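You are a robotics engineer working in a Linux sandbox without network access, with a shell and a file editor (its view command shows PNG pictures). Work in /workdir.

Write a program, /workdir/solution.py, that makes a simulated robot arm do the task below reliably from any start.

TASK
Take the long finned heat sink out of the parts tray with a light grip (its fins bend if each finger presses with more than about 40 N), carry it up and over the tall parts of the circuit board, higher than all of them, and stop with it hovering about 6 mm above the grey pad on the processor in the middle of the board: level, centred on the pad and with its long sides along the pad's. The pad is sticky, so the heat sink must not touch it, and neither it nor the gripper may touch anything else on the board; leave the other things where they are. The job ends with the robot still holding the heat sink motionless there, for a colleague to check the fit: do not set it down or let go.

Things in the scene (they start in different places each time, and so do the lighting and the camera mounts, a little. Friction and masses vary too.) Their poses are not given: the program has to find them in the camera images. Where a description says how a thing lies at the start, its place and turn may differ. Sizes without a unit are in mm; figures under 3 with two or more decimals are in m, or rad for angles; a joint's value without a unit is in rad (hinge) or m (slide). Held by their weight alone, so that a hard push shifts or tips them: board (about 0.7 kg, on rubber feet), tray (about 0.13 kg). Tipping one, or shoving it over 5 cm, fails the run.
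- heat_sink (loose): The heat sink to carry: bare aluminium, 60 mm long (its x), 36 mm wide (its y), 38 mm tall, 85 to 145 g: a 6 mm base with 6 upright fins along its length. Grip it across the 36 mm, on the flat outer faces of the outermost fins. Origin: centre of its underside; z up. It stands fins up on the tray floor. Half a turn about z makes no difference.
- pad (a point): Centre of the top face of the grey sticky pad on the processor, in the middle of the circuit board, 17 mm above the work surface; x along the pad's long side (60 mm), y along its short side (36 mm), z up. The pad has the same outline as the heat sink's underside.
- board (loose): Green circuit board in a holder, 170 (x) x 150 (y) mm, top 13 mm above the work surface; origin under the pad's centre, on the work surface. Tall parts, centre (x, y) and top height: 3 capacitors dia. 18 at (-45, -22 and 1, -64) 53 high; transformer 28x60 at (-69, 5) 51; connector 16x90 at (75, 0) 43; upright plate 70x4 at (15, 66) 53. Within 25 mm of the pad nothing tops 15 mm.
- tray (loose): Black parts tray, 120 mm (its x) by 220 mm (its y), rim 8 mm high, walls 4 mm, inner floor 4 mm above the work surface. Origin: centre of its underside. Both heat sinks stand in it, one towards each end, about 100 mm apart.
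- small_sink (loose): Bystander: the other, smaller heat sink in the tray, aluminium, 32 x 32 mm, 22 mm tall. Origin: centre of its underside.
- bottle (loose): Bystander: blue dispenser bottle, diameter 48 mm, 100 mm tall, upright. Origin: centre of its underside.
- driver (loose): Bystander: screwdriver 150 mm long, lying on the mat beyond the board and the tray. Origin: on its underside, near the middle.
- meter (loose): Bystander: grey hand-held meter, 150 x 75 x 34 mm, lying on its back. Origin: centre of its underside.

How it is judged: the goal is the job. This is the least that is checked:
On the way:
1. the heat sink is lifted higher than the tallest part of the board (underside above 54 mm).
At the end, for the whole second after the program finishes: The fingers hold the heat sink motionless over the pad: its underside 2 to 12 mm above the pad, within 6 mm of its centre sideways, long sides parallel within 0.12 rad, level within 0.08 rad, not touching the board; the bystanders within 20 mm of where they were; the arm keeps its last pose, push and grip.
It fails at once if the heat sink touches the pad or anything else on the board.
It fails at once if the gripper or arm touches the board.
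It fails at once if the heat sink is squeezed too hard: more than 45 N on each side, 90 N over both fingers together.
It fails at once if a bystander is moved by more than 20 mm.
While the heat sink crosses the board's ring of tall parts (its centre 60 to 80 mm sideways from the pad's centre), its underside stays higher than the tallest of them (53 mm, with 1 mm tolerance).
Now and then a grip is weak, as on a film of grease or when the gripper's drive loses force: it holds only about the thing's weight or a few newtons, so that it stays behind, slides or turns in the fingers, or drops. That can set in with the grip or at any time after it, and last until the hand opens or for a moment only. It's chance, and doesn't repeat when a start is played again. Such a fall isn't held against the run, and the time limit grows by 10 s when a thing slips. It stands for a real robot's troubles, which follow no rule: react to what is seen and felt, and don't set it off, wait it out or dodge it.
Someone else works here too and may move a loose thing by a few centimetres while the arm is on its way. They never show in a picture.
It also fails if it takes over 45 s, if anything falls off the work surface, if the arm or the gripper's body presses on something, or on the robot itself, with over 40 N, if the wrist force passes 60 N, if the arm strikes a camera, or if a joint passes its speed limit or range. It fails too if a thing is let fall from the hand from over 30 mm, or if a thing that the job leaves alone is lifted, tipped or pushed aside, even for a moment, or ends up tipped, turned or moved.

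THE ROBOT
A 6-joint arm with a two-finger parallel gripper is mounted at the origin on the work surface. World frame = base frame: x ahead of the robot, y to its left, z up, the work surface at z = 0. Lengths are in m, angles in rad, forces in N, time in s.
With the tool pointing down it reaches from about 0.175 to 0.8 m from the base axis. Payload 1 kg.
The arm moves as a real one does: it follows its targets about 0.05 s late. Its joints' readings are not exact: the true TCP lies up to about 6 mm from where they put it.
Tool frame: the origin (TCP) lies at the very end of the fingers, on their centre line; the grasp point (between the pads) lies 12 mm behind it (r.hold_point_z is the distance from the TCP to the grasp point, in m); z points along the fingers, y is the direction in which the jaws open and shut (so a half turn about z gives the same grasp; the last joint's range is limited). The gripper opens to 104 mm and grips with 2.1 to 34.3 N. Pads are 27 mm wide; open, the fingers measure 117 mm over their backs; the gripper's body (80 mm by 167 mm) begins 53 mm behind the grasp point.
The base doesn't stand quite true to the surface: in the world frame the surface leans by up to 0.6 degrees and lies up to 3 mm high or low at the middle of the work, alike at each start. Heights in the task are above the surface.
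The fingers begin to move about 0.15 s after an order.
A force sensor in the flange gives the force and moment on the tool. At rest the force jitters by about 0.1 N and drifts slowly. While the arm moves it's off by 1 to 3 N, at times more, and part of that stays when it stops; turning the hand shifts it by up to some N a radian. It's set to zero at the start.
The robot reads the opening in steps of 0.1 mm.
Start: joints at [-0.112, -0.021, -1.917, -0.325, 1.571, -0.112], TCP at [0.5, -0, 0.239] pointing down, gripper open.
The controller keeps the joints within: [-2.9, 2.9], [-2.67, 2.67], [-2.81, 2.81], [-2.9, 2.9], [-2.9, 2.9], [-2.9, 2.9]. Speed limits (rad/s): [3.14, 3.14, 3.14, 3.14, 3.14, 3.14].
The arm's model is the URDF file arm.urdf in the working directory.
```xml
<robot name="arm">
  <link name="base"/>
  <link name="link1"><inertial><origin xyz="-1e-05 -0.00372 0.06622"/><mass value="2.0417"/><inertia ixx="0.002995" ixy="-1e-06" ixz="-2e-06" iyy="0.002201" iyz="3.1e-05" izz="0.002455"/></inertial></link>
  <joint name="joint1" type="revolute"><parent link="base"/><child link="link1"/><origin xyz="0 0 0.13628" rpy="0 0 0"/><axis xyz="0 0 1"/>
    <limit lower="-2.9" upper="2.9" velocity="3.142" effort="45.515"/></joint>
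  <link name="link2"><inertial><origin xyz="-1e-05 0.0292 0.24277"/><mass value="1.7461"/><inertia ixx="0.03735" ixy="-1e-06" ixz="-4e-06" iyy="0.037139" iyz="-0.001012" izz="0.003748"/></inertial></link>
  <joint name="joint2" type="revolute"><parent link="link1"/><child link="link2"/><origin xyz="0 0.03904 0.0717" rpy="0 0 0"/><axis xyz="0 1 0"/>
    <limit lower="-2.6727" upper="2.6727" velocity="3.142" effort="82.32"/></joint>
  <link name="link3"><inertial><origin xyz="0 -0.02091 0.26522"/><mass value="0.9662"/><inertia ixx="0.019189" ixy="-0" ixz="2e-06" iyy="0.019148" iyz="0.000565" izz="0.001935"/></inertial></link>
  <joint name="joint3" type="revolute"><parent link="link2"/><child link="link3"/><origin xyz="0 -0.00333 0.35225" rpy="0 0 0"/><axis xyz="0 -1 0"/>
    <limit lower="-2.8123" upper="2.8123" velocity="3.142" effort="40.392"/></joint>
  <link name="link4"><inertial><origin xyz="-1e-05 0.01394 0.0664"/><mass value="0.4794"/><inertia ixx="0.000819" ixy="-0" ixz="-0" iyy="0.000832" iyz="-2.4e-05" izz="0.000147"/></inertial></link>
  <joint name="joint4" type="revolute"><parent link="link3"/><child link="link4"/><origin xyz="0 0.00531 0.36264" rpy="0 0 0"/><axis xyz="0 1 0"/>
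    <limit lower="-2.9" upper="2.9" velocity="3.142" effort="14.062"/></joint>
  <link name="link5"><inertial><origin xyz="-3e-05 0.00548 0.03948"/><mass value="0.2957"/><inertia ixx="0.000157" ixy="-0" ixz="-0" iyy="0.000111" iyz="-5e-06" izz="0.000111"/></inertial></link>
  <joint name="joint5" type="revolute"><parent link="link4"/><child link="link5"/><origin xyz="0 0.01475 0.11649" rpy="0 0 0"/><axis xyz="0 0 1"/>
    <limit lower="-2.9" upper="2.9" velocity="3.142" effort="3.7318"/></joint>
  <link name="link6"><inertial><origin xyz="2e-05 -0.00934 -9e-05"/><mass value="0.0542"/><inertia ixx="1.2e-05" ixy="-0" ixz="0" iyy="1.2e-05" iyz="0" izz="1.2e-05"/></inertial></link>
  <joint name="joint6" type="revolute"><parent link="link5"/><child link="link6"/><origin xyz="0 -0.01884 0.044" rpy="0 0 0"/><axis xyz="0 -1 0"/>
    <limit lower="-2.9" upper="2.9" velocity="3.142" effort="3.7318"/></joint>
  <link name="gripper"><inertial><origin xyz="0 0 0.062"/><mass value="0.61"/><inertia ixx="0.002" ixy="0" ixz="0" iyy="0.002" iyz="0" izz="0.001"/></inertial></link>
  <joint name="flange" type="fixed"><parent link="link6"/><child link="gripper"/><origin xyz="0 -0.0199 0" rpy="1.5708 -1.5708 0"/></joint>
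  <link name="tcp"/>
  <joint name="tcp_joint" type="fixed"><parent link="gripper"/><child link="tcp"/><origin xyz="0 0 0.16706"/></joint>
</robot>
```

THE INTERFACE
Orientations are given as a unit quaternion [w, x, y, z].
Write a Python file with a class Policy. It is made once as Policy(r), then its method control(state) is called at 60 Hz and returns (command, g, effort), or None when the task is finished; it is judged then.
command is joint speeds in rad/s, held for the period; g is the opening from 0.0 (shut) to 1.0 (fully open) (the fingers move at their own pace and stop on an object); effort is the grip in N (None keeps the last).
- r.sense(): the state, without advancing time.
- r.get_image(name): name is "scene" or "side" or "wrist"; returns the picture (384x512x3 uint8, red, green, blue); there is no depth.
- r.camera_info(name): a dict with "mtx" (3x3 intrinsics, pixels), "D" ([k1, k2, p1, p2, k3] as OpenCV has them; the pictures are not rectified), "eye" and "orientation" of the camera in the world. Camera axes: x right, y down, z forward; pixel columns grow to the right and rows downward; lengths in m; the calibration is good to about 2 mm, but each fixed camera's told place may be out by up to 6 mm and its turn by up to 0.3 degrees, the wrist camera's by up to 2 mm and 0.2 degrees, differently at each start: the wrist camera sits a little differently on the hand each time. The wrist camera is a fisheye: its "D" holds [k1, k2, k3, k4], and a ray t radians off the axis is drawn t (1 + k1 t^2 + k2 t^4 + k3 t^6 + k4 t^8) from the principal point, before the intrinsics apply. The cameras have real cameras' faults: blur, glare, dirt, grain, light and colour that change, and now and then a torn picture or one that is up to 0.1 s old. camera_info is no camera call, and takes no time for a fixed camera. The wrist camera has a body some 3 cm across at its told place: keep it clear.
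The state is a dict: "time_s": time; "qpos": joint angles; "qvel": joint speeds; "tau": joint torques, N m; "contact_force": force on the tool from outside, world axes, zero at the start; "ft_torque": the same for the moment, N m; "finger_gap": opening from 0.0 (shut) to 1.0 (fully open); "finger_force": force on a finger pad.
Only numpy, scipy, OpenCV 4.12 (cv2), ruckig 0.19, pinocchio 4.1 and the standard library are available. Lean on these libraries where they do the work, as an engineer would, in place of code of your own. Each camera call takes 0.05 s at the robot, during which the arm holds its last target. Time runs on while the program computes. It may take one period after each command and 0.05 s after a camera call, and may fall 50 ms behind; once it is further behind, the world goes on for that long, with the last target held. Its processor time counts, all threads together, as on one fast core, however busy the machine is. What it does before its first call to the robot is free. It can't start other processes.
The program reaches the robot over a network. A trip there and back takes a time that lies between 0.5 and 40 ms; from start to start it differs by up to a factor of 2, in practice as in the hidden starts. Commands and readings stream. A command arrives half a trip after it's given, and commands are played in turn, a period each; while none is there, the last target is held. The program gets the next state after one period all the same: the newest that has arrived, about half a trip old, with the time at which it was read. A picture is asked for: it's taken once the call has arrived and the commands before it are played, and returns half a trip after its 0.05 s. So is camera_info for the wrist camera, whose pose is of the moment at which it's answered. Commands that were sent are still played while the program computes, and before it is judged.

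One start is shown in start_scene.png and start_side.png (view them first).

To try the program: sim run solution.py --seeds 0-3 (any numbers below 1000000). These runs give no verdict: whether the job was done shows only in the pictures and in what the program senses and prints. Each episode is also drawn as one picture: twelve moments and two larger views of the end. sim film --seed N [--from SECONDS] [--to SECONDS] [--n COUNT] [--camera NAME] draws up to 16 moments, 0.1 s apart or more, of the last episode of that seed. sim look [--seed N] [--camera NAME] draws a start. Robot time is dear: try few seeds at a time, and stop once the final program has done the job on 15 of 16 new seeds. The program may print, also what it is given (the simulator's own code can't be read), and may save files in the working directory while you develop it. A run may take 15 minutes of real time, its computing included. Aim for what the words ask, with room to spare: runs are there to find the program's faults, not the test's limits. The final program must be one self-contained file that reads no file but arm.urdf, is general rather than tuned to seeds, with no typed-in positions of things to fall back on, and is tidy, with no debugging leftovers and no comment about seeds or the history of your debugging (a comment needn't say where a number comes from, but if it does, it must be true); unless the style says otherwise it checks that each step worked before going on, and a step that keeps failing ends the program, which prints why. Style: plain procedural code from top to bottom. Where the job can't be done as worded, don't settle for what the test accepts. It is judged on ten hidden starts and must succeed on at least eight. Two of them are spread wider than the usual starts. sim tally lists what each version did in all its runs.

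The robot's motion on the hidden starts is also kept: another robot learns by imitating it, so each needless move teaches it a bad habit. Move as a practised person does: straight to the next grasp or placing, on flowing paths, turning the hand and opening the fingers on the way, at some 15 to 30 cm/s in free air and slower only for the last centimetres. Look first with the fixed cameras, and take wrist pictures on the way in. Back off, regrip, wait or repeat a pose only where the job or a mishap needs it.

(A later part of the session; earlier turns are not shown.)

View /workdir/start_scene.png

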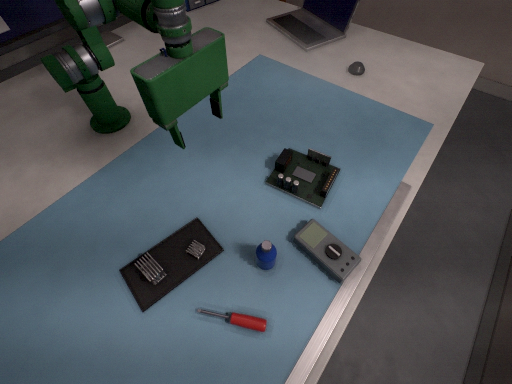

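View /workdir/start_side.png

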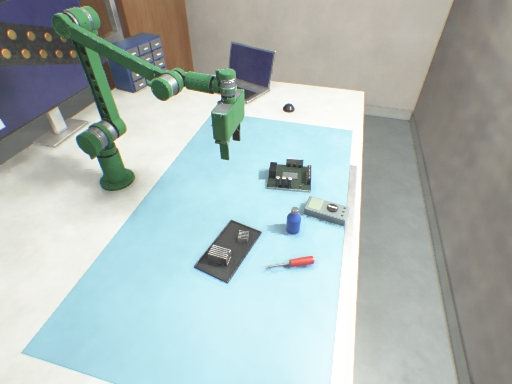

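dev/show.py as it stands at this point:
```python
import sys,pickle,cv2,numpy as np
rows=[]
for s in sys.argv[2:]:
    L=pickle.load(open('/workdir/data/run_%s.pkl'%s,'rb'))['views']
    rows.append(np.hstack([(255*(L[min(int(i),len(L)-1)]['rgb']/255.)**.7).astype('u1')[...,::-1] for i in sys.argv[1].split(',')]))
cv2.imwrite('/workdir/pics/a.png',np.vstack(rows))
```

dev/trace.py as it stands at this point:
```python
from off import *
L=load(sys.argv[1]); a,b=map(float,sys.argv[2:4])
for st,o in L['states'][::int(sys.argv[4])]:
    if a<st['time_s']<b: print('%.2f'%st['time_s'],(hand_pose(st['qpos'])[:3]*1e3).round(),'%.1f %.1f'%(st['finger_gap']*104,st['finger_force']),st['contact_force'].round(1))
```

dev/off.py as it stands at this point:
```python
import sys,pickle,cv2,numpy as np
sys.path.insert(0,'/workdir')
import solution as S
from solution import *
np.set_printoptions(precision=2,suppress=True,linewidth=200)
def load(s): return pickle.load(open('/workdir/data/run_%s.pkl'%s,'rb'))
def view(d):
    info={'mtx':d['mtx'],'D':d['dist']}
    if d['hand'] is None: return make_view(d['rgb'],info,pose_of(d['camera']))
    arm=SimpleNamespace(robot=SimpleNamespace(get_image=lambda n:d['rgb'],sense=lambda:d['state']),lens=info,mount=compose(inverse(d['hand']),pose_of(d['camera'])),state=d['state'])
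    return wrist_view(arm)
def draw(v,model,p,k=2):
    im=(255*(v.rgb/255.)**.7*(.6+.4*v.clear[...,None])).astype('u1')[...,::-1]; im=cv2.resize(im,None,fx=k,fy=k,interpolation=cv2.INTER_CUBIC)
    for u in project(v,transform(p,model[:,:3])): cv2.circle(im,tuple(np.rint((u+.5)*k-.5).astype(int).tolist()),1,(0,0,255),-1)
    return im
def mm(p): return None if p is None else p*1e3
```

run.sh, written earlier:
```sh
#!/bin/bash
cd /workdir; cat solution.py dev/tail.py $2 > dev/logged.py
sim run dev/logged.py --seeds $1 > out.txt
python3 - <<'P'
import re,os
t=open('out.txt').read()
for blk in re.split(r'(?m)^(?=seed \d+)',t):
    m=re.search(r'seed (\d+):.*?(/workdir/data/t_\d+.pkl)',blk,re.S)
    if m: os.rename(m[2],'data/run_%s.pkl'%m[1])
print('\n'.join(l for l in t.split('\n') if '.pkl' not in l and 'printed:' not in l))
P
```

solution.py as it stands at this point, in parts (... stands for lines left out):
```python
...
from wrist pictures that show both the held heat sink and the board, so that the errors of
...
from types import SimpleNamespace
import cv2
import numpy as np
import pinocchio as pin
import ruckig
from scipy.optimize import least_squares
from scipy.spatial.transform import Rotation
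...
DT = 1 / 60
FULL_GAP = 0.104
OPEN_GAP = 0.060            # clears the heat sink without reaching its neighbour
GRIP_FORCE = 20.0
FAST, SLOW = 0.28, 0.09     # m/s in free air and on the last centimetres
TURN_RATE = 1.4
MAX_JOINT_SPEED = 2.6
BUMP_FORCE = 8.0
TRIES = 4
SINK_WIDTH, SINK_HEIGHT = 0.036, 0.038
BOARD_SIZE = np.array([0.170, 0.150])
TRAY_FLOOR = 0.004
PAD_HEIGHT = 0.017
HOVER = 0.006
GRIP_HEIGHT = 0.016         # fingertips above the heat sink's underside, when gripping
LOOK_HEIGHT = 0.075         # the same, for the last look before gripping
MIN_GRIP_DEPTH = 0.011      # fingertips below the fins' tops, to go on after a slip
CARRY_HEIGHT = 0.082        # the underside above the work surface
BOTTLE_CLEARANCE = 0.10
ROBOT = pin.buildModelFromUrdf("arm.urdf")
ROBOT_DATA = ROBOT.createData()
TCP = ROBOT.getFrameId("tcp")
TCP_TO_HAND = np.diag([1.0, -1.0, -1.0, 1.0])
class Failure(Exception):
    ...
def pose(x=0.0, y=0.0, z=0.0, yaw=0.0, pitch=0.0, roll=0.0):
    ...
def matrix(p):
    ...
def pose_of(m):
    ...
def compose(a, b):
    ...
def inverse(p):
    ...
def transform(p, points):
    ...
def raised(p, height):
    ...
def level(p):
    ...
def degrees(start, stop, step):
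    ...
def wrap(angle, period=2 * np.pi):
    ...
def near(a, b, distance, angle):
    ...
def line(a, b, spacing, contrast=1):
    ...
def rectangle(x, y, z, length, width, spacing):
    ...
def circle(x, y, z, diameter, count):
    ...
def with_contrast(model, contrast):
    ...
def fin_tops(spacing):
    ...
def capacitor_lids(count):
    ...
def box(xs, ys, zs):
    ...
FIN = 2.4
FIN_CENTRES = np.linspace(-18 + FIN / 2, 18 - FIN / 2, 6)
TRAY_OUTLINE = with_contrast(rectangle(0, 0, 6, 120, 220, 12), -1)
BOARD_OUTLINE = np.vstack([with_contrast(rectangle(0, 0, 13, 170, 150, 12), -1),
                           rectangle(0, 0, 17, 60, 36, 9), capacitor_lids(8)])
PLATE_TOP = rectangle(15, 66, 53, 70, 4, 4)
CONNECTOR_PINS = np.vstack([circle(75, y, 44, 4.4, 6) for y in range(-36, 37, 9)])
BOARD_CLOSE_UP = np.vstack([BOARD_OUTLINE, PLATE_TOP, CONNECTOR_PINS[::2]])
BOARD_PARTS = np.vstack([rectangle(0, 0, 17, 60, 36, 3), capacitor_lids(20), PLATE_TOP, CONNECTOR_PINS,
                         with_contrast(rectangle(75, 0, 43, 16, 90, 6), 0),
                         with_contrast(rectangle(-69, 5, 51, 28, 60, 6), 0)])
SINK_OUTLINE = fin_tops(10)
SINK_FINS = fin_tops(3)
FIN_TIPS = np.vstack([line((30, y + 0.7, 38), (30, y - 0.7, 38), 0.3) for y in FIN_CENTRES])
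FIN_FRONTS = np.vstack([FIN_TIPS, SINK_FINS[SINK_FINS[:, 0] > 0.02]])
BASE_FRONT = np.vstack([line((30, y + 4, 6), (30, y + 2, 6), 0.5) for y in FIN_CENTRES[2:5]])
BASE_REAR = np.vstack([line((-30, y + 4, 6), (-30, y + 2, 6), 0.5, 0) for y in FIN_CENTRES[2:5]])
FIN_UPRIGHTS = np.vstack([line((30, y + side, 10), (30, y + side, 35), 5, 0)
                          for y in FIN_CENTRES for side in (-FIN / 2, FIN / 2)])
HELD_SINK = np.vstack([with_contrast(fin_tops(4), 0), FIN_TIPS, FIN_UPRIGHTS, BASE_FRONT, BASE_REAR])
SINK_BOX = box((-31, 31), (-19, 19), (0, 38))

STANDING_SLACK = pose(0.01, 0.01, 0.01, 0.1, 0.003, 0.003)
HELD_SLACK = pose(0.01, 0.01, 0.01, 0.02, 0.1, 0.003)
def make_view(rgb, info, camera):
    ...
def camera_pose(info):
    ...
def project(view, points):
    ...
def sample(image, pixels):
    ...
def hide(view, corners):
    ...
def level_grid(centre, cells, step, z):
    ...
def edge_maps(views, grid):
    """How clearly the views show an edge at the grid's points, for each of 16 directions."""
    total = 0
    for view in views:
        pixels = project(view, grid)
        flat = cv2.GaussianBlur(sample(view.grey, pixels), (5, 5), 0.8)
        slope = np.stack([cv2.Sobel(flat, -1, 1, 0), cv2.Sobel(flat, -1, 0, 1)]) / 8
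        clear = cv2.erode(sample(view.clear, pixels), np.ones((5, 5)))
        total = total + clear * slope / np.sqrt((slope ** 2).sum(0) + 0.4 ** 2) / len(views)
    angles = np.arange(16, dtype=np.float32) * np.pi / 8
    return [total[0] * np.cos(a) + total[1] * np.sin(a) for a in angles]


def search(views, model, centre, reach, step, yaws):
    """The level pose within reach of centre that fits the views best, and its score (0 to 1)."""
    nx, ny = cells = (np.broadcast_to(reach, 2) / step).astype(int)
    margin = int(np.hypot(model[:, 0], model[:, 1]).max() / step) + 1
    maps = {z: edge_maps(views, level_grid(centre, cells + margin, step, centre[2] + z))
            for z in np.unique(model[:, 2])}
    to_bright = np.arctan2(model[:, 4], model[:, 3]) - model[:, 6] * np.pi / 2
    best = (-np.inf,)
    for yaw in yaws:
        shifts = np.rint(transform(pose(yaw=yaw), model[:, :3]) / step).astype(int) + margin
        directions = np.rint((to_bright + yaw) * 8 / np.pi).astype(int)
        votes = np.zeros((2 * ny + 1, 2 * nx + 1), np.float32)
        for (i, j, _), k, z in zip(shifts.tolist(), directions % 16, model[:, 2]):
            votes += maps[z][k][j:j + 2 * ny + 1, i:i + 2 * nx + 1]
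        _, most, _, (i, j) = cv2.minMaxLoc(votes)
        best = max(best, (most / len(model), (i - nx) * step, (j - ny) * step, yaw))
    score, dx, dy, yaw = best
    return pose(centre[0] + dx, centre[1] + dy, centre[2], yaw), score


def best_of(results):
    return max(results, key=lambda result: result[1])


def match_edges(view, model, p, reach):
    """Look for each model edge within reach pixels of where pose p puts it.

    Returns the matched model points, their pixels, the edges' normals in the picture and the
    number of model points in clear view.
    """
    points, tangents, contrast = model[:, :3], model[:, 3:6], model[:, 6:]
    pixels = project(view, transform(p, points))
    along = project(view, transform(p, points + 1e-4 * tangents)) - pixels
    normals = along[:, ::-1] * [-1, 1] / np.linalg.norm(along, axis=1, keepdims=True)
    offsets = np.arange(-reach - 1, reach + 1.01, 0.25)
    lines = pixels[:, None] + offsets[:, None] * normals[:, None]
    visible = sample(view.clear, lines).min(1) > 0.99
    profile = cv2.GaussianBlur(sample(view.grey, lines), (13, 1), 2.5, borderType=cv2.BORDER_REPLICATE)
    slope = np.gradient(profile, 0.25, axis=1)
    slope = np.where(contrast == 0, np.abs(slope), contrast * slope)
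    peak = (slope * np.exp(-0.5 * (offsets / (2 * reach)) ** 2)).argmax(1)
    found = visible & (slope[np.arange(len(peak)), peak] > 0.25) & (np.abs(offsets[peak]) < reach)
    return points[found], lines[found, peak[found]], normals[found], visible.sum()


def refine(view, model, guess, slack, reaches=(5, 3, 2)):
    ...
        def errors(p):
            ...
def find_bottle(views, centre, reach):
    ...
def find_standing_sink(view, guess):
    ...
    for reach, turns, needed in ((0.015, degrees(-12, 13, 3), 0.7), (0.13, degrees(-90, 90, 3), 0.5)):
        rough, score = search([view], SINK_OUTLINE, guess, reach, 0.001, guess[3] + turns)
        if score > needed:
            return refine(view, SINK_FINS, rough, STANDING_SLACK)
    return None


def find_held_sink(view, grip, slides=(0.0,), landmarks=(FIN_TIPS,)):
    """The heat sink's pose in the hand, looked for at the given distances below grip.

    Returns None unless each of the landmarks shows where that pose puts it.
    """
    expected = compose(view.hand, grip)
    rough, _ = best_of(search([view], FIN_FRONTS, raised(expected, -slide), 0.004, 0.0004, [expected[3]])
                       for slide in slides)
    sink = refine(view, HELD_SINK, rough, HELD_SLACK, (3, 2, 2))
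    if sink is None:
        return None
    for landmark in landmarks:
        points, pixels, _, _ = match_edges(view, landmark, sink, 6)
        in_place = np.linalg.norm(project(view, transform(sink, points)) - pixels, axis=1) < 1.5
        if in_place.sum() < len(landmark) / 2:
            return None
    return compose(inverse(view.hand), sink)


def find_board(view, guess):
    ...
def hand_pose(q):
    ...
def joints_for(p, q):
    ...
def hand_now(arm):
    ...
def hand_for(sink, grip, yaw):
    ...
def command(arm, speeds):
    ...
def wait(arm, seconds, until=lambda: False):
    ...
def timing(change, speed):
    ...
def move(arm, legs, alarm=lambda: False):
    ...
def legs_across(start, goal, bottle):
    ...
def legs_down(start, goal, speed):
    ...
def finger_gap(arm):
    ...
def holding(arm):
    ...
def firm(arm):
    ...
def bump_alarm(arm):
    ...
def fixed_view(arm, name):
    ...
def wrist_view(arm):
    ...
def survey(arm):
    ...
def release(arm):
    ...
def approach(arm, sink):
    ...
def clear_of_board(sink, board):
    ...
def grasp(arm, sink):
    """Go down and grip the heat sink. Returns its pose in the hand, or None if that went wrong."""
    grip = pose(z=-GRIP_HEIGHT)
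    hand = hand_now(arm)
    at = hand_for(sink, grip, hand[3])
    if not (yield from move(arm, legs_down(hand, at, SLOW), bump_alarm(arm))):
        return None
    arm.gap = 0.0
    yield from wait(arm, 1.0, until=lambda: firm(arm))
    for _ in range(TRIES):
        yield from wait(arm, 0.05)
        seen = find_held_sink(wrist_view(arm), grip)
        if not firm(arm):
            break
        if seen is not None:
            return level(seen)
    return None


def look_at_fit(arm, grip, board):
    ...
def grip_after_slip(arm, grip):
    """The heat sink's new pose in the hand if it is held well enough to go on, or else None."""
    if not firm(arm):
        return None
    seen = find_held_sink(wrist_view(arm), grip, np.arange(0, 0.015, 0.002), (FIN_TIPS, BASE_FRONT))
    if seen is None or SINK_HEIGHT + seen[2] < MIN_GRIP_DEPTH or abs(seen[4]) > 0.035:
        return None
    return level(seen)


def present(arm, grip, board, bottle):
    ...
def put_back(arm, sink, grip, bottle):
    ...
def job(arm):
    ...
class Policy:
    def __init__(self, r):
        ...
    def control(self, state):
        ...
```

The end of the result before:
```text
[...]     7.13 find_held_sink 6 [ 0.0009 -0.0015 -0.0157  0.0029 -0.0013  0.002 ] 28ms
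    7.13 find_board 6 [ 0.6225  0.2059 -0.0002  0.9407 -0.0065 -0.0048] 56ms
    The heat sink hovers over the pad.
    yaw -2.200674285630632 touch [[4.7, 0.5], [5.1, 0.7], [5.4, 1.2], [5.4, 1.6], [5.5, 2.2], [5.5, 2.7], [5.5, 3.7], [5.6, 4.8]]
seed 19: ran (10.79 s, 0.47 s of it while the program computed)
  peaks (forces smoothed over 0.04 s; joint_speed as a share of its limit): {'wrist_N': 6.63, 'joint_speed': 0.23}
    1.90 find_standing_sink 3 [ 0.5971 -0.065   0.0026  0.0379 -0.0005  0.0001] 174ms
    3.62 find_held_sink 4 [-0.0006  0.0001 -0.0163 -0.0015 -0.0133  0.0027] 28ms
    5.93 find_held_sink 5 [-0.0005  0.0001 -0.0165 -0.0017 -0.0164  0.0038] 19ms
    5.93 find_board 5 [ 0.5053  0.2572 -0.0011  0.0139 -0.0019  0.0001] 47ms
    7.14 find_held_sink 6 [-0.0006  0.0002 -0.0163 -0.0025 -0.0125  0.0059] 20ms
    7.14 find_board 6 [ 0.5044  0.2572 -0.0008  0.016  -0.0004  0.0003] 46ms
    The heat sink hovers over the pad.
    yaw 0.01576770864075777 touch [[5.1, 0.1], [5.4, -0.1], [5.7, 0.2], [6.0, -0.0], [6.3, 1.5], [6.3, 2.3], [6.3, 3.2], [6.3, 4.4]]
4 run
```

```bash
cd /workdir; mk(){ cat > dev/$1.py <<E
_P2=Policy
class Policy(_P2):
    t0=None; n=0
    def control(s,st):
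        o=_P2.control(s,st)
        if s.t0 is None and st['finger_force']>15: s.t0=st['time_s']
        if o and s.t0 and st['time_s']>s.t0+$2 and s.n<$3:
            s.n+=1; return o[0],$4/104,o[2]
        return o
E
}; mk slide 0.8 3 36.3; mk behind 0.15 30 38; mk drop 1.0 15 38
dev/run.sh 12-13 dev/slide.py | grep -v drawn;  dev/run.sh 15 dev/behind.py | grep -v drawn; dev/run.sh 16-17 dev/drop.py
```

```text
seed 12: ran (9.54 s, 0.43 s of it while the program computed)
  peaks (forces smoothed over 0.04 s; joint_speed as a share of its limit): {'wrist_N': 1.61, 'joint_speed': 0.35}
    2.35 find_standing_sink 3 [ 0.4401 -0.2734  0.0026  0.7136 -0.0001  0.    ] 21ms
    3.86 find_held_sink 4 [-0.0002 -0.0009 -0.0163 -0.0009 -0.0124 -0.0018] 31ms
    6.88 find_held_sink 5 [-0.0004 -0.0008 -0.0157  0.0001 -0.0035  0.0006] 23ms
    6.88 find_board 5 [ 0.4056  0.2524 -0.0007  0.1534 -0.0003 -0.0007] 50ms
    8.08 find_held_sink 6 [-0.0003 -0.0008 -0.0164  0.0003 -0.0101  0.0016] 26ms
    8.08 find_board 6 [ 0.4049  0.252  -0.0004  0.1551  0.0002 -0.    ] 50ms
    The heat sink hovers over the pad.
seed 13: ran (9.09 s, 0.34 s of it while the program computed)
  peaks (forces smoothed over 0.04 s; joint_speed as a share of its limit): {'wrist_N': 1.59, 'joint_speed': 0.2}; upsets: ['board was moved 32 mm at 1.0 s']
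    2.36 find_standing_sink 3 [ 0.5763 -0.2928  0.0027  2.3624  0.0001 -0.0001] 22ms
    3.86 find_held_sink 4 [ 0.0001 -0.0019 -0.0158 -0.001  -0.0083  0.0018] 28ms
    6.38 find_held_sink 5 [ 0.0003 -0.0019 -0.0153  0.0008 -0.0138  0.0009] 24ms
    6.38 find_board 5 [ 0.4367  0.0545 -0.0011  0.25    0.0005 -0.0009] 70ms
    7.63 find_held_sink 6 [ 0.0001 -0.0021 -0.0158  0.0032 -0.011   0.    ] 27ms
    7.63 find_board 6 [ 0.4363  0.0543 -0.0006  0.2515 -0.0004 -0.006 ] 45ms
    The heat sink hovers over the pad.
2 run

seed 15: ran (12.17 s, 0.33 s of it while the program computed)
  peaks (forces smoothed over 0.04 s; joint_speed as a share of its limit): {'wrist_N': 17.77, 'joint_speed': 0.27}
    1.84 find_standing_sink 3 [ 0.4973  0.151   0.003   2.7735 -0.0003 -0.0002] 19ms
    3.34 find_held_sink 4 [ 0.0001  0.001  -0.0152  0.0024 -0.0058  0.0083] 32ms
    The grip weakened.
    The heat sink slipped and needs a new grip.
    5.59 find_standing_sink 5 [ 0.5019  0.1538  0.0033  2.7712  0.     -0.0002] 22ms
    7.08 find_held_sink 6 [-0.0008  0.0009 -0.0167  0.0031 -0.0019  0.006 ] 18ms
    9.49 find_held_sink 7 [-0.0009  0.001  -0.017   0.004  -0.0029  0.0071] 26ms
    9.49 find_board 7 [ 0.4969 -0.2075 -0.0008  0.0005 -0.001  -0.0021] 53ms
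    10.69 find_held_sink 8 [-0.0009  0.001  -0.017   0.0034 -0.004   0.0052] 23ms
    10.69 find_board 8 [ 0.4964 -0.2073 -0.0005 -0.0005  0.0002 -0.0004] 59ms
    The heat sink hovers over the pad.
1 run

seed 16: ran (12.86 s, 0.72 s of it while the program computed)
  peaks (forces smoothed over 0.04 s; joint_speed as a share of its limit): {'wrist_N': 3.29, 'joint_speed': 0.38}; upsets: ['board was moved 20 mm at 4.4 s']
    1.76 find_standing_sink 3 [ 0.49   -0.0667  0.0025  2.242  -0.0001 -0.0001] 24ms
    3.26 find_held_sink 4 [ 0.0011 -0.0007 -0.0153 -0.0001 -0.0042  0.0045] 25ms
    The grip weakened.
    The heat sink slipped and needs a new grip.
    6.02 find_standing_sink 5 None 148ms
    6.56 find_standing_sink 7 [ 0.5359  0.0725 -0.0014 -0.3405  0.0006 -0.0002] 226ms
    8.27 find_held_sink 8 [-0.0021 -0.0007 -0.0154 -0.003  -0.0074  0.0019] 27ms
    10.13 find_held_sink 9 [-0.0021 -0.0007 -0.0158  0.0028 -0.009   0.0059] 30ms
    10.13 find_board 9 [ 0.6602  0.2416  0.0009  0.3472 -0.0021 -0.0005] 79ms
    11.38 find_held_sink 10 [-0.0021 -0.0007 -0.0158  0.0032 -0.0076  0.0036] 28ms
    11.38 find_board 10 [ 0.6597  0.2418  0.0009  0.3502 -0.0003  0.0004] 77ms
    The heat sink hovers over the pad.
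seed 17: ran (19.84 s, 0.62 s of it while the program computed)
  peaks (forces smoothed over 0.04 s; joint_speed as a share of its limit): {'wrist_N': 3.07, 'joint_speed': 0.38}
    1.93 find_standing_sink 3 [ 0.466   0.1591  0.0024  2.571   0.     -0.0001] 25ms
    3.44 find_held_sink 4 [ 0.     -0.0007 -0.015  -0.0021 -0.0103 -0.0005] 25ms
    The grip weakened.
    The heat sink slipped and needs a new grip.
    6.23 find_standing_sink 5 [ 0.4963  0.0386 -0.0026 -0.289  -0.0006 -0.    ] 23ms
    7.76 find_held_sink 6 None 29ms
    7.90 find_held_sink 7 None 30ms
    8.05 find_held_sink 8 None 19ms
    8.19 find_held_sink 9 None 24ms
    The grip did not take.
    9.42 find_standing_sink 10 [ 0.4961  0.0366 -0.0024 -0.2969 -0.0005 -0.    ] 21ms
    10.93 find_held_sink 11 None 31ms
    11.07 find_held_sink 12 None 40ms
    11.27 find_held_sink 13 None 33ms
    11.42 find_held_sink 14 None 23ms
    The grip did not take.
    12.64 find_standing_sink 15 [ 0.4949  0.0352 -0.0023 -0.3095 -0.0006 -0.    ] 27ms
    14.15 find_held_sink 16 None 35ms
    14.35 find_held_sink 17 None 26ms
    14.49 find_held_sink 18 None 24ms
    14.63 find_held_sink 19 None 31ms
    The grip did not take.
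    15.91 find_standing_sink 20 [ 0.4938  0.0336 -0.0024 -0.3242 -0.0004 -0.    ] 26ms
    17.47 find_held_sink 21 None 25ms
    17.67 find_held_sink 22 None 22ms
    17.86 find_held_sink 23 None 22ms
    18.05 find_held_sink 24 None 30ms
    The grip did not take.
    Stopped: the heat sink could not be gripped firmly
seed 16 drawn, picture: /workdir/pics/film_43_16.png
seed 17 drawn, picture: /workdir/pics/film_43_17.png
2 run
```

```bash
cd /workdir; python3 dev/show.py 5,6,7,8 16 17; python3 dev/trace.py 15 3.5 5 3; python3 dev/trace.py 17 4.3 6.3 5;  python3 dev/trace.py 12 4.6 5.1 2
```

View /workdir/pics/a.png

```text
3.51 [497. 151.  19.] 36.1 19.9 [ 0.6 -0.6  0.4]
3.56 [497. 151.  19.] 36.1 19.9 [ 0.8 -0.4  0.4]
3.61 [496. 151.  19.] 36.1 19.9 [ 0.2  0.  -0.8]
3.66 [496. 151.  20.] 36.6 0.0 [-0.4 -0.1 -1.4]
3.71 [496. 151.  24.] 37.5 0.0 [-1.4  0.1 -0. ]
3.76 [496. 151.  29.] 37.8 0.0 [-0.7  0.   0.4]
3.81 [497. 151.  31.] 37.9 0.0 [ 0.1 -0.3  0.3]
3.86 [497. 151.  31.] 38.0 0.0 [ 0.2 -0.1 -0.4]
3.91 [497. 151.  31.] 38.0 0.0 [ 0.6 -0.3 -0. ]
3.96 [497. 151.  31.] 38.0 0.0 [ 0.3 -0.3 -0. ]
4.01 [497. 151.  31.] 38.0 0.0 [ 0.3 -0.2  0. ]
4.06 [497. 151.  31.] 38.0 0.0 [ 0.3 -0.2 -0. ]
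4.11 [497. 151.  31.] 38.0 0.0 [ 0.1 -0.3  0.2]
4.16 [498. 151.  30.] 36.9 0.0 [ 0.8 -1.6 -0.3]
4.21 [499. 151.  30.] 36.0 20.0 [-2.9 -0.9 11.5]
4.26 [501. 152.  30.] 36.0 20.0 [-3.4 -1.2 15.9]
4.31 [503. 152.  30.] 36.0 20.0 [-3.9 -1.9 17.4]
4.36 [503. 152.  30.] 36.0 20.0 [-4.2 -1.6 17.5]
4.41 [503. 152.  30.] 36.0 20.0 [-4.  -1.7 17.7]
4.46 [503. 152.  30.] 36.0 20.0 [-4.2 -1.5 17.7]
4.51 [503. 152.  30.] 36.0 20.0 [-4.3 -1.7 17.7]
4.56 [503. 152.  30.] 36.0 20.0 [-4.3 -1.5 17.5]
4.61 [503. 152.  30.] 36.0 20.0 [-4.1 -1.5 17.5]
4.66 [503. 152.  30.] 36.0 20.0 [-4.1 -1.5 17.5]
4.71 [500. 152.  26.] 42.2 0.0 [ 0.7  0.4 -0.9]
4.76 [498. 152.  24.] 52.7 0.0 [1.3 0.1 0.3]
4.81 [498. 152.  23.] 57.4 0.0 [ 0.8 -0.   0.3]
4.86 [498. 151.  23.] 59.1 0.0 [ 1.4 -0.2  0.2]
4.91 [497. 151.  23.] 59.6 0.0 [ 1.5 -0.1  0.5]
4.96 [497. 151.  23.] 59.9 0.0 [ 1.3 -0.4  0.1]
4.35 [470. 141.  95.] 36.1 20.0 [ 1.2  1.9 -1.4]
4.43 [474. 122.  96.] 36.1 20.0 [ 1.9  0.5 -0.4]
4.52 [480. 101.  96.] 36.1 20.0 [ 0.1  1.  -0.7]
4.60 [486.  78.  97.] 36.1 20.0 [-0.3  0.9 -1. ]
4.68 [493.  55.  97.] 37.6 0.0 [ 1.7  0.6 -0.7]
4.77 [497.  40.  98.] 37.9 0.0 [ 1.2  0.5 -0.1]
4.85 [497.  40.  98.] 38.0 0.0 [1.  0.4 0.1]
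4.93 [497.  41.  97.] 26.3 0.0 [ 0.6  0.2 -0. ]
5.02 [497.  41.  97.] 6.8 0.0 [ 0.6  0.3 -0. ]
5.10 [497.  41.  97.] 1.1 0.0 [0.4 0.5 0.2]
5.18 [497.  41.  97.] 0.4 0.0 [0.4 0.2 0.2]
5.27 [497.  41.  97.] 0.4 0.0 [0.2 0.4 0. ]
5.35 [497.  40.  97.] 0.4 0.0 [0.3 0.5 0.1]
5.43 [497.  40.  97.] 8.4 0.0 [0.3 0.5 0.3]
5.52 [497.  40.  97.] 29.4 0.0 [ 0.4  0.5 -0. ]
5.60 [497.  40.  97.] 51.6 0.0 [0.3 0.2 0. ]
5.68 [497.  40.  97.] 58.5 0.0 [ 0.2  0.2 -0.1]
5.77 [498.  40.  97.] 59.8 0.0 [ 0.1  0.6 -0.1]
5.85 [499.  40.  95.] 59.9 0.0 [0.3 0.6 0.6]
5.93 [499.  40.  89.] 60.1 0.0 [ 0.5 -0.2  1.1]
6.02 [498.  40.  83.] 60.1 0.0 [1.3 0.7 1. ]
6.10 [497.  40.  78.] 60.1 0.0 [0.4 0.6 0.2]
6.18 [498.  40.  77.] 60.1 0.0 [0.5 0.6 0.5]
4.62 [ 438. -271.   86.] 36.1 20.0 [-0.1 -0.9 -1.3]
4.66 [ 437. -271.   90.] 36.1 20.0 [-0.1 -2.1 -2.2]
4.69 [ 438. -268.   94.] 36.1 20.0 [ 0.6 -1.3  0.1]
4.72 [ 438. -264.   97.] 36.1 20.0 [ 0.  -2.7 -0.7]
4.76 [ 438. -258.   98.] 36.1 20.0 [ 0.3 -1.3 -0.9]
4.79 [ 437. -252.   99.] 36.1 20.0 [ 0.7 -1.5 -0.9]
4.83 [ 437. -244.   99.] 36.1 20.0 [ 0.9 -2.4  0.4]
4.86 [ 436. -236.   99.] 36.1 20.0 [-0.3 -2.  -0.5]
4.89 [ 435. -227.   98.] 36.1 20.0 [ 0.2 -0.5 -1. ]
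4.92 [ 435. -218.   98.] 36.1 20.0 [ 0.8 -0.5 -1.1]
4.96 [ 435. -209.   98.] 36.1 20.0 [-0.4  0.4 -1.1]
4.99 [ 434. -199.   98.] 36.1 20.0 [ 0.3 -0.7 -1.2]
5.03 [ 434. -190.   98.] 36.1 20.0 [ 0.7 -0.7 -0.7]
5.06 [ 434. -180.   98.] 36.1 20.0 [-0.4  0.2 -1.2]
5.09 [ 433. -170.   98.] 36.0 17.4 [-1.1 -1.9 -0.8]
```

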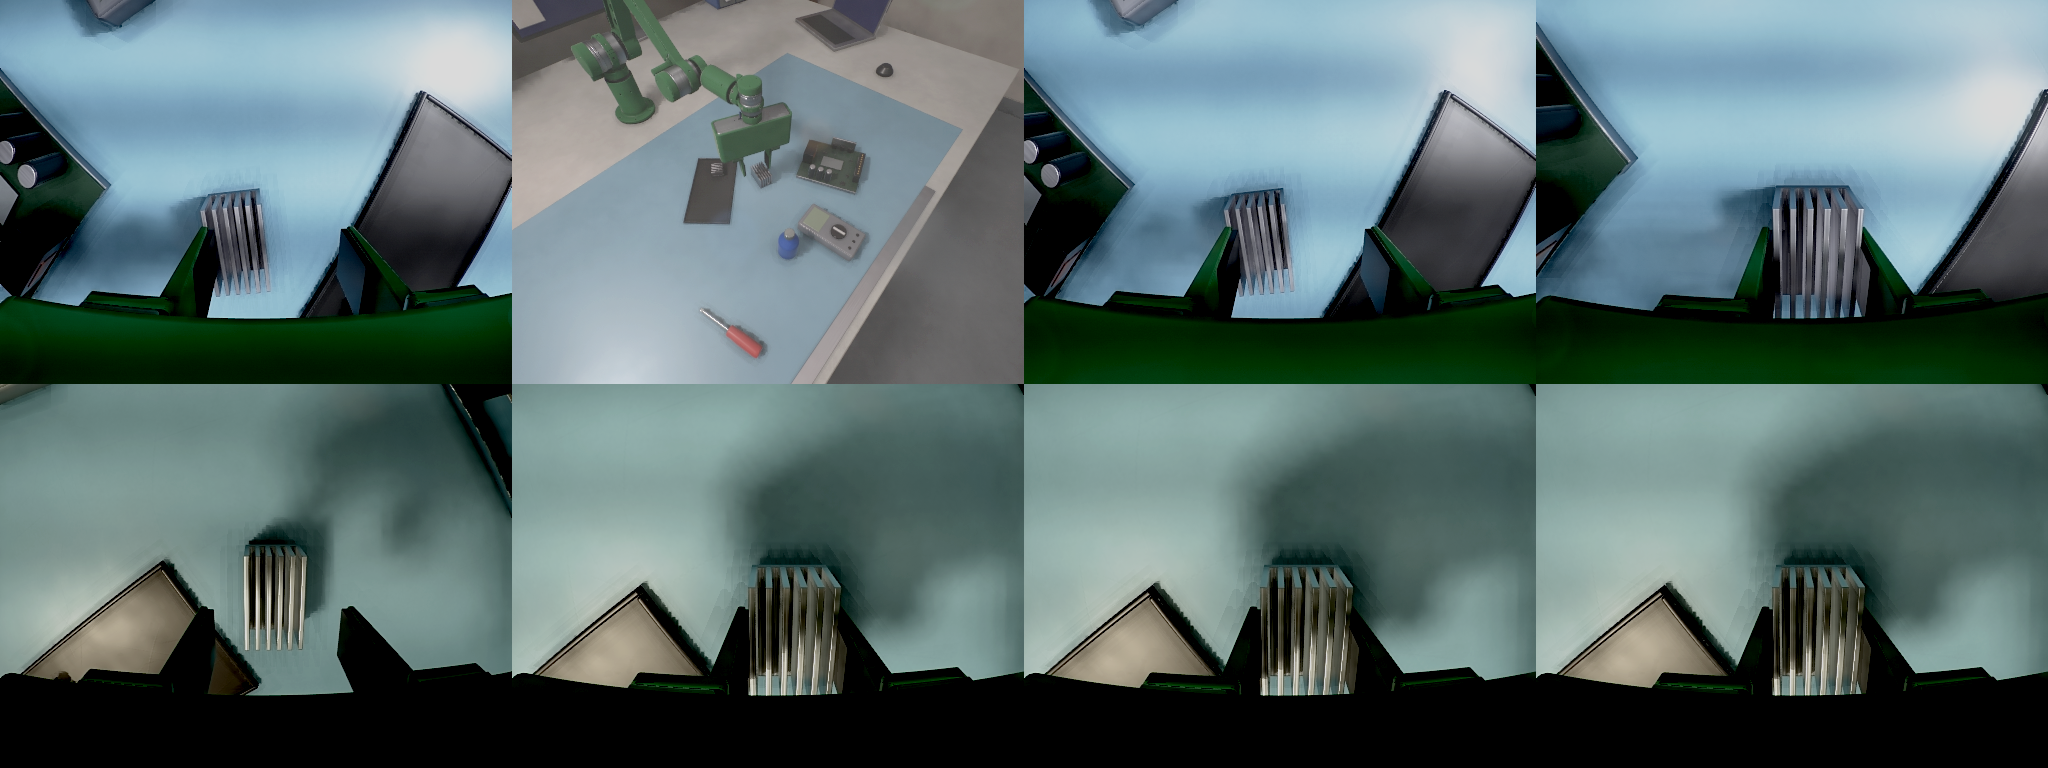

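```bash
cd /workdir; python3 - <<'E'
s=open('solution.py').read()
def rep(a,b):
    global s
    assert a in s,a; s=s.replace(a,b)
def sub(a,b,new):
    global s
    i=s.index(a); j=s.index(b,i); s=s[:i]+new+s[j:]
rep("38), 0.3) for y","38), 0.3, 0) for y")
sub("FIN_FRONTS =","BASE_FRONT =","")
rep("def match_edges(",'''def project_edges(view, model, p):
    """The pixels of a model's edges at pose p, and their normals (to the right) in the picture."""
    pixels = project(view, transform(p, model[:, :3]))
    along = project(view, transform(p, model[:, :3] + 1e-4 * model[:, 3:6])) - pixels
    return pixels, along[:, ::-1] * [-1, 1] / np.linalg.norm(along, axis=1, keepdims=True)


def best_shift(view, model, p, shifts):
    """Pose p moved by that of the shifts, in its own frame, which lays the model on most edges."""
    _, normals = project_edges(view, model, p)
    smooth = cv2.GaussianBlur(view.grey, (3, 3), 0.6)
    slope = np.dstack([cv2.Sobel(smooth, -1, 1, 0), cv2.Sobel(smooth, -1, 0, 1)]) / 8
    seen = sample(slope, project(view, transform(p, model[:, :3] + shifts[:, None])))
    u, v = seen[..., 0], seen[..., 1]
    votes = np.abs(u * normals[:, 0] + v * normals[:, 1]) / np.sqrt(u * u + v * v + 0.6 ** 2)
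    return compose(p, pose(*shifts[votes.sum(1).argmax()]))


def match_edges(''')
sub("    points, tangents, contrast =","    offsets =",'''    points, contrast = model[:, :3], model[:, 6:]
    pixels, normals = project_edges(view, model, p)
''')
sub("    expected = compose(view.hand, grip)","    if sink is None",'''    shifts = box(np.arange(-4, 4.1, 0.4), np.arange(-3.2, 3.3, 0.4), -np.array(slides))
    rough = best_shift(view, HELD_SINK, compose(view.hand, grip), shifts)
    sink = refine(view, HELD_SINK, rough, HELD_SLACK, (2, 2))
''')
rep("slides=(0.0,)","slides=(0,)"); rep("looked for at the given distances below grip","looked for at each of the slides (mm) below grip")
rep("np.arange(0, 0.015, 0.002)","np.arange(0, 15, 1.5)")
rep("seen = find_held_sink(wrist_view(arm), grip)\n","seen = find_held_sink(wrist_view(arm), grip, (-2, 0, 2))\n")
rep('for each of 16 directions."""','''for 16 directions of brightening,
    and then for the same directions with either side the brighter.
    """''')
rep("    return [total[0] * np.cos(a) + total[1] * np.sin(a) for a in angles]","    signed = [total[0] * np.cos(a) + total[1] * np.sin(a) for a in angles]\n    return signed + 2 * [np.abs(edges) for edges in signed[:8]]")
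rep("np.pi).astype(int)\n        votes","np.pi).astype(int) % 16 + 16 * (model[:, 6] == 0)\n        votes"); rep("directions % 16,","directions,")
rep("- model[:, 6] * np.pi / 2","+ np.where(model[:, 6] < 0, np.pi / 2, -np.pi / 2)")
open('solution.py','w').write(s)
E
cat > dev/th.py <<'E'
from off import *
import time
for s in sys.argv[1:]:
    L=load(s); n_=0
    for n,i,a,r in L['calls']:
        v=view(L['views'][i])
        if n=='find_held_sink':
            n_+=1
            if n_>4: continue
            t=time.process_time(); r=find_held_sink(v,pose(z=-.016),(-2,0,2)); t=time.process_time()-t
            if r is None: print(s,i,None); continue
            r2=find_held_sink(v,raised(level(r),.0052),np.arange(0,15,1.5),(FIN_TIPS,BASE_FRONT))
            fa=[]
            for d in (pose(z=.004),pose(z=.008),pose(z=.015),compose(pose(z=.027,pitch=.08),pose(z=-.027)),compose(pose(z=.027,pitch=-.08),pose(z=-.027)),compose(pose(z=.027,pitch=.2),pose(z=-.027)),compose(pose(z=.032,pitch=.1),pose(z=-.027)),pose()):
                g=compose(level(r),d); x=find_held_sink(v,g); fa.append(int(x is not None and near(x,g,.0025,.045)))
            print(s,i,mm(r),None if r2 is None else mm(r2-r)[[0,2,4]],fa,'%dms'%(t*1e3))
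E
python3 dev/th.py 0 1 4 5 6 7 8 9 10 11 12 13 14 15 16 17 19
python3 - <<'E'
import sys; sys.path.insert(0,'dev')
from off import *
U=with_contrast(SINK_OUTLINE,0)
for s in [*range(18),19]:
  L=load(s)
  for n,i,a,r in L['calls']:
    if n!='find_standing_sink' or r is None: continue
    v=view(L['views'][i]); o=[];c=pose(*r[:2],.004)
    for m,f in ((SINK_OUTLINE,SINK_FINS),(U,with_contrast(SINK_FINS,0))):
        p,sc=search([v],m,c,.13,.001,degrees(0,180,3)); p=refine(v,f,p,STANDING_SLACK); o+=[round(sc,2),None if p is None else mm(p-r)[:3]]
    hide(v,transform(r,SINK_BOX*1.3)); print(s,i,*o,round(search([v],U,c,.13,.001,degrees(0,180,3))[1],2))
E
```

```text
0 4 [ -0.78  -1.59 -18.1   -4.06 -10.13  -0.74] [ 0.02  0.01 -0.25] [0, 0, 0, 0, 0, 0, 0, 1] 81ms
0 5 [ -0.64  -1.5  -17.66  -5.11 -11.24   1.13] [-0.04 -0.08  0.33] [0, 0, 0, 0, 0, 0, 1, 1] 53ms
0 6 [ -0.68  -1.56 -18.02  -3.67 -11.78   0.78] [-0.03 -0.05 -0.04] [0, 0, 0, 0, 1, 0, 1, 1] 53ms
1 4 [  1.39   0.21 -15.1    2.18   5.56   0.77] [-0.02  0.01  0.38] [0, 0, 0, 1, 1, 0, 1, 1] 72ms
1 5 [  1.4    0.43 -15.23  -1.88   4.24   5.53] [ 0.03  0.04 -1.02] [0, 0, 0, 0, 1, 0, 0, 1] 78ms
1 6 [  1.39   0.49 -15.36  -0.61   4.04   7.65] [0.02 0.1  0.08] [0, 0, 0, 1, 1, 0, 0, 1] 55ms
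4 4 [ -0.72  -1.1  -16.61   6.11   4.13   1.12] [ 0.01  0.02 -0.36] [0, 0, 0, 0, 1, 0, 0, 1] 54ms
4 5 [ -0.72  -0.75 -16.34   0.47  -0.01  11.  ] [ 0.02  0.03 -0.19] [0, 0, 0, 0, 0, 0, 1, 1] 65ms
4 6 [ -0.62  -0.8  -16.04   1.95   1.07   9.61] [-0.05 -0.08  0.47] [0, 0, 0, 0, 0, 0, 0, 1] 57ms
5 4 [  0.06  -1.41 -15.07  -6.88 -16.62  -0.36] [-0.01  0.02  0.2 ] [0, 0, 0, 0, 0, 0, 0, 1] 61ms
5 5 [  0.11  -1.48 -15.12  -5.95 -18.48  -0.87] [-0.03 -0.05 -0.06] [0, 0, 0, 0, 0, 0, 0, 1] 58ms
5 6 [  0.1   -1.49 -15.48  -5.02 -20.89  -0.87] [-0.01 -0.   -0.03] [0, 0, 0, 0, 1, 0, 0, 1] 58ms
6 4 [  0.09  -1.6  -14.95   1.34 -16.61   0.06] [0.01 0.06 0.21] [0, 0, 0, 0, 0, 0, 0, 1] 54ms
6 6 [ -0.25  -1.57 -15.53   1.4  -13.62   0.75] [ 0.03  0.06 -0.44] [0, 0, 0, 0, 0, 0, 0, 1] 59ms
6 8 [ -0.44  -1.57 -15.66   1.55 -16.86   0.43] [-0.02 -0.08  0.25] [0, 0, 0, 0, 0, 0, 0, 1] 49ms
6 9 [ -0.64  -1.54 -16.27  -1.3  -11.93   0.25] [-0.02  0.04  0.75] [0, 0, 0, 0, 1, 0, 1, 1] 59ms
7 4 [ -0.27  -0.34 -15.78   2.3   -9.24   2.28] [ 0.   -0.01 -0.15] [0, 0, 0, 0, 1, 0, 0, 1] 53ms
7 5 [ -0.19  -0.26 -15.69   1.81  -7.96   5.  ] [-0.01 -0.03 -0.02] [0, 1, 0, 0, 0, 0, 0, 1] 50ms
7 6 [ -0.12  -0.22 -15.63   1.43  -9.05   6.39] [-0.01  0.02  0.38] [0, 0, 0, 0, 1, 0, 0, 1] 58ms
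8 4 [ -0.14  -0.44 -15.89   0.5  -11.79  -0.01] [-0.02 -0.01  0.43] [0, 0, 0, 0, 0, 0, 0, 1] 64ms
8 5 [ -0.25  -0.24 -15.63  -6.18 -11.83   0.04] [0.01 0.02 0.15] [0, 0, 0, 0, 0, 0, 1, 1] 54ms
8 6 [ -0.06  -0.23 -15.16  -4.96 -11.25   0.09] [ 0.03  0.08 -0.39] [0, 0, 0, 0, 1, 0, 0, 1] 67ms
9 4 [  1.6   -1.58 -15.74   3.38  -2.21  11.36] [-0.01 -0.    0.27] [0, 0, 0, 0, 1, 0, 0, 1] 78ms
9 5 [  1.56  -1.89 -15.87   6.35  -3.22   0.85] [ 0.03  0.06 -0.1 ] [0, 0, 0, 0, 1, 0, 0, 1] 106ms
9 6 [  1.69  -1.81 -15.49   5.12  -3.37   1.49] [-0.02 -0.03  0.58] [0, 0, 0, 0, 1, 0, 0, 1] 55ms
10 4 [  0.07   0.35 -14.69   3.9    0.34   9.99] [-0.    0.01 -0.04] [0, 0, 0, 0, 1, 0, 0, 1] 60ms
10 5 [  0.09   0.83 -14.48  -5.82   1.35  17.44] [-0.02 -0.02  0.21] [0, 0, 0, 1, 0, 0, 0, 1] 61ms
10 6 [  0.03   0.78 -14.52  -5.22   2.56  16.14] [ 0.07  0.07 -1.09] [0, 0, 0, 0, 1, 0, 0, 1] 51ms
11 4 [  0.65  -1.66 -14.79   2.61 -17.03   0.44] [ 0.05  0.04 -0.71] [0, 1, 0, 0, 0, 0, 0, 1] 58ms
11 5 [  0.51  -1.57 -14.49   0.71 -15.72  -0.16] [0.01 0.02 0.41] [0, 0, 0, 0, 1, 0, 0, 1] 58ms
11 6 [  0.52  -1.57 -14.73   0.45 -14.39   0.19] [-0.02 -0.02  0.21] [0, 0, 0, 0, 1, 0, 0, 1] 55ms
12 4 [ -0.2   -0.96 -16.28  -0.5  -12.06  -2.61] [0.   0.03 0.02] [0, 0, 0, 0, 0, 0, 0, 1] 65ms
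12 5 [ -0.38  -0.84 -15.73   0.54  -4.36   0.51] [0.01 0.04 0.01] [0, 0, 0, 0, 0, 0, 0, 1] 53ms
12 6 [ -0.31  -0.86 -16.39   0.72 -10.41   0.96] [0.   0.01 0.18] [0, 0, 0, 0, 0, 0, 0, 1] 61ms
13 4 [  0.1   -1.91 -15.81  -0.79  -7.99   0.54] [ 0.   -0.02 -0.45] [0, 0, 0, 0, 1, 0, 0, 1] 58ms
13 5 [  0.25  -1.94 -15.32   1.2  -13.29   0.65] [-0.   -0.04 -0.13] [0, 0, 0, 0, 1, 0, 0, 1] 57ms
13 6 [  0.16  -2.   -15.67   1.74 -10.92   0.39] [-0.04 -0.15 -0.15] [0, 0, 0, 0, 1, 0, 0, 1] 65ms
14 4 [  0.83  -1.49 -15.33   0.84   0.79   1.59] [ 0.06  0.07 -1.12] [0, 0, 0, 0, 1, 0, 0, 1] 65ms
14 5 [  0.82  -1.53 -15.41   2.34  -0.18   0.75] [-0.02 -0.04  0.54] [0, 0, 0, 0, 1, 0, 0, 1] 55ms
14 6 [  0.88  -1.58 -15.63   3.38  -1.1    0.75] [-0.   -0.06 -0.27] [0, 0, 0, 1, 1, 0, 0, 1] 80ms
15 4 [  0.1    1.01 -15.08   2.52  -6.32   8.04] [ 0.01 -0.02  0.07] [0, 0, 0, 0, 1, 0, 0, 1] 57ms
15 6 [ -0.86   0.95 -16.76   3.06  -1.7    6.36] [-0.02 -0.05  0.02] [0, 0, 0, 0, 1, 0, 0, 1] 55ms
15 7 [ -0.87   1.04 -16.95   3.7   -3.05   7.75] [ 0.01 -0.02 -0.41] [0, 0, 0, 0, 1, 0, 0, 1] 69ms
15 8 [ -0.88   0.94 -16.99   3.72  -4.25   4.76] [-0.03 -0.08  0.01] [0, 0, 0, 0, 1, 0, 0, 1] 68ms
16 4 [  1.08  -0.67 -15.39  -0.38  -4.6    4.66] [-0.01  0.02  0.33] [0, 0, 0, 0, 1, 0, 0, 1] 65ms
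16 8 [ -2.12  -0.72 -15.48  -2.65  -7.12   0.67] [-0.   -0.01 -0.02] [0, 0, 0, 0, 1, 0, 0, 1] 82ms
16 9 [ -2.12  -0.65 -15.83   2.82  -9.25   6.05] [-0.01 -0.    0.34] [0, 0, 0, 0, 0, 0, 0, 1] 77ms
16 10 [ -2.09  -0.74 -15.73   3.32  -8.06   3.4 ] [-0.03 -0.08  0.16] [0, 0, 0, 0, 1, 0, 0, 1] 55ms
17 4 [  0.05  -0.65 -15.    -2.5  -10.12   0.68] [0.01 0.09 0.17] [0, 0, 0, 0, 1, 0, 0, 1] 75ms
17 6 [  0.69  -0.58 -13.83  -6.16  -7.31   1.42] None [0, 0, 0, 0, 1, 0, 0, 1] 85ms
17 7 [  0.68  -0.6  -13.91  -6.02  -7.45   1.  ] None [0, 0, 0, 0, 1, 0, 0, 1] 73ms
17 8 [  0.65  -0.61 -13.92  -5.86  -6.98   0.66] None [0, 0, 0, 0, 1, 0, 1, 1] 78ms
19 4 [ -0.6    0.04 -16.3   -0.94 -14.33   1.33] [ 0.01 -0.   -0.12] [0, 0, 0, 0, 0, 0, 0, 1] 79ms
19 5 [ -0.48   0.11 -16.48  -1.42 -16.28   3.42] [ 0.04  0.01 -0.85] [0, 0, 0, 0, 1, 0, 0, 1] 69ms
19 6 [ -0.61   0.19 -16.4   -1.92 -12.92   6.03] [-0.01 -0.03 -0.13] [0, 0, 0, 0, 1, 0, 1, 1] 75ms
0 3 0.56 [ 0.   -0.   -0.02] 0.67 None 0.49
1 3 0.9 [-0.02  0.04 -0.07] 0.9 [ 0.   -0.02  0.02] 0.57
2 3 0.93 [ 0.01 -0.12 -0.33] 0.93 [ 0.01 -0.12 -0.3 ] 0.35
3 3 0.96 [-0.09  0.01 -0.37] 0.96 [-0.11  0.   -0.41] 0.52
4 3 0.76 [-0.    0.01 -0.04] 0.81 [ 0.01 -0.01  0.  ] 0.49
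5 3 0.92 [0.03 0.01 0.05] 0.94 [0.01 0.02 0.02] 0.58
6 3 0.89 [-0. -0. -0.] 0.89 [0.01 0.01 0.03] 0.54
6 5 0.82 [0.   0.   0.03] 0.82 [ 0.03 -0.    0.05] 0.54
6 7 0.9 [-0.02  0.   -0.02] 0.9 [-0.03 -0.   -0.04] 0.54
7 3 0.94 [ 0.01 -0.    0.01] 0.94 [-0.04  0.01 -0.06] 0.48
8 3 0.92 [-0.01 -0.   -0.04] 0.92 [-0.02  0.   -0.02] 0.44
9 3 0.95 [-0. -0.  0.] 0.95 [-0.    0.   -0.03] 0.51
10 3 0.86 [0.   0.   0.02] 0.89 [-0.02  0.03 -0.05] 0.52
11 3 0.92 [0.02 0.   0.  ] 0.92 [-0.   -0.    0.02] 0.47
12 3 0.9 [ 0.    0.01 -0.01] 0.92 [-0.02 -0.03 -0.1 ] 0.38
13 3 0.92 [ 0.01  0.   -0.01] 0.93 [ 0.03 -0.03  0.07] 0.47
14 3 0.84 [-0.01  0.04 -0.03] 0.89 [ 0.01 -0.02  0.03] 0.39
15 3 0.93 [-0.03  0.01 -0.01] 0.93 [0.   0.   0.05] 0.51
15 5 0.95 [ 0.   -0.   -0.01] 0.95 [ 0.02 -0.01  0.06] 0.51
16 3 0.94 [ 0.   -0.01  0.03] 0.94 [-0.02  0.03 -0.05] 0.37
16 7 0.49 [-3.23 -5.89 -0.64] 0.67 [ 7.72 -2.83  0.5 ] 0.47
17 3 0.93 [-0.01 -0.   -0.01] 0.95 [-0.05  0.01 -0.13] 0.36
17 5 0.8 [ 0.3  -0.07  0.3 ] 0.84 [ 0.14 -0.03  0.19] 0.41
17 10 0.78 [ 0.57 -0.14  0.49] 0.82 [ 0.06 -0.02  0.07] 0.41
17 15 0.8 [ 0.19 -0.04  0.16] 0.86 [ 0.12 -0.06 -0.16] 0.39
17 20 0.84 [ 0.54 -0.14  0.41] 0.86 [ 0.17 -0.03  0.14] 0.38
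19 3 0.69 [ 0.02 -0.    0.06] 0.72 [  0.45 -13.46  -0.33] 0.51
```

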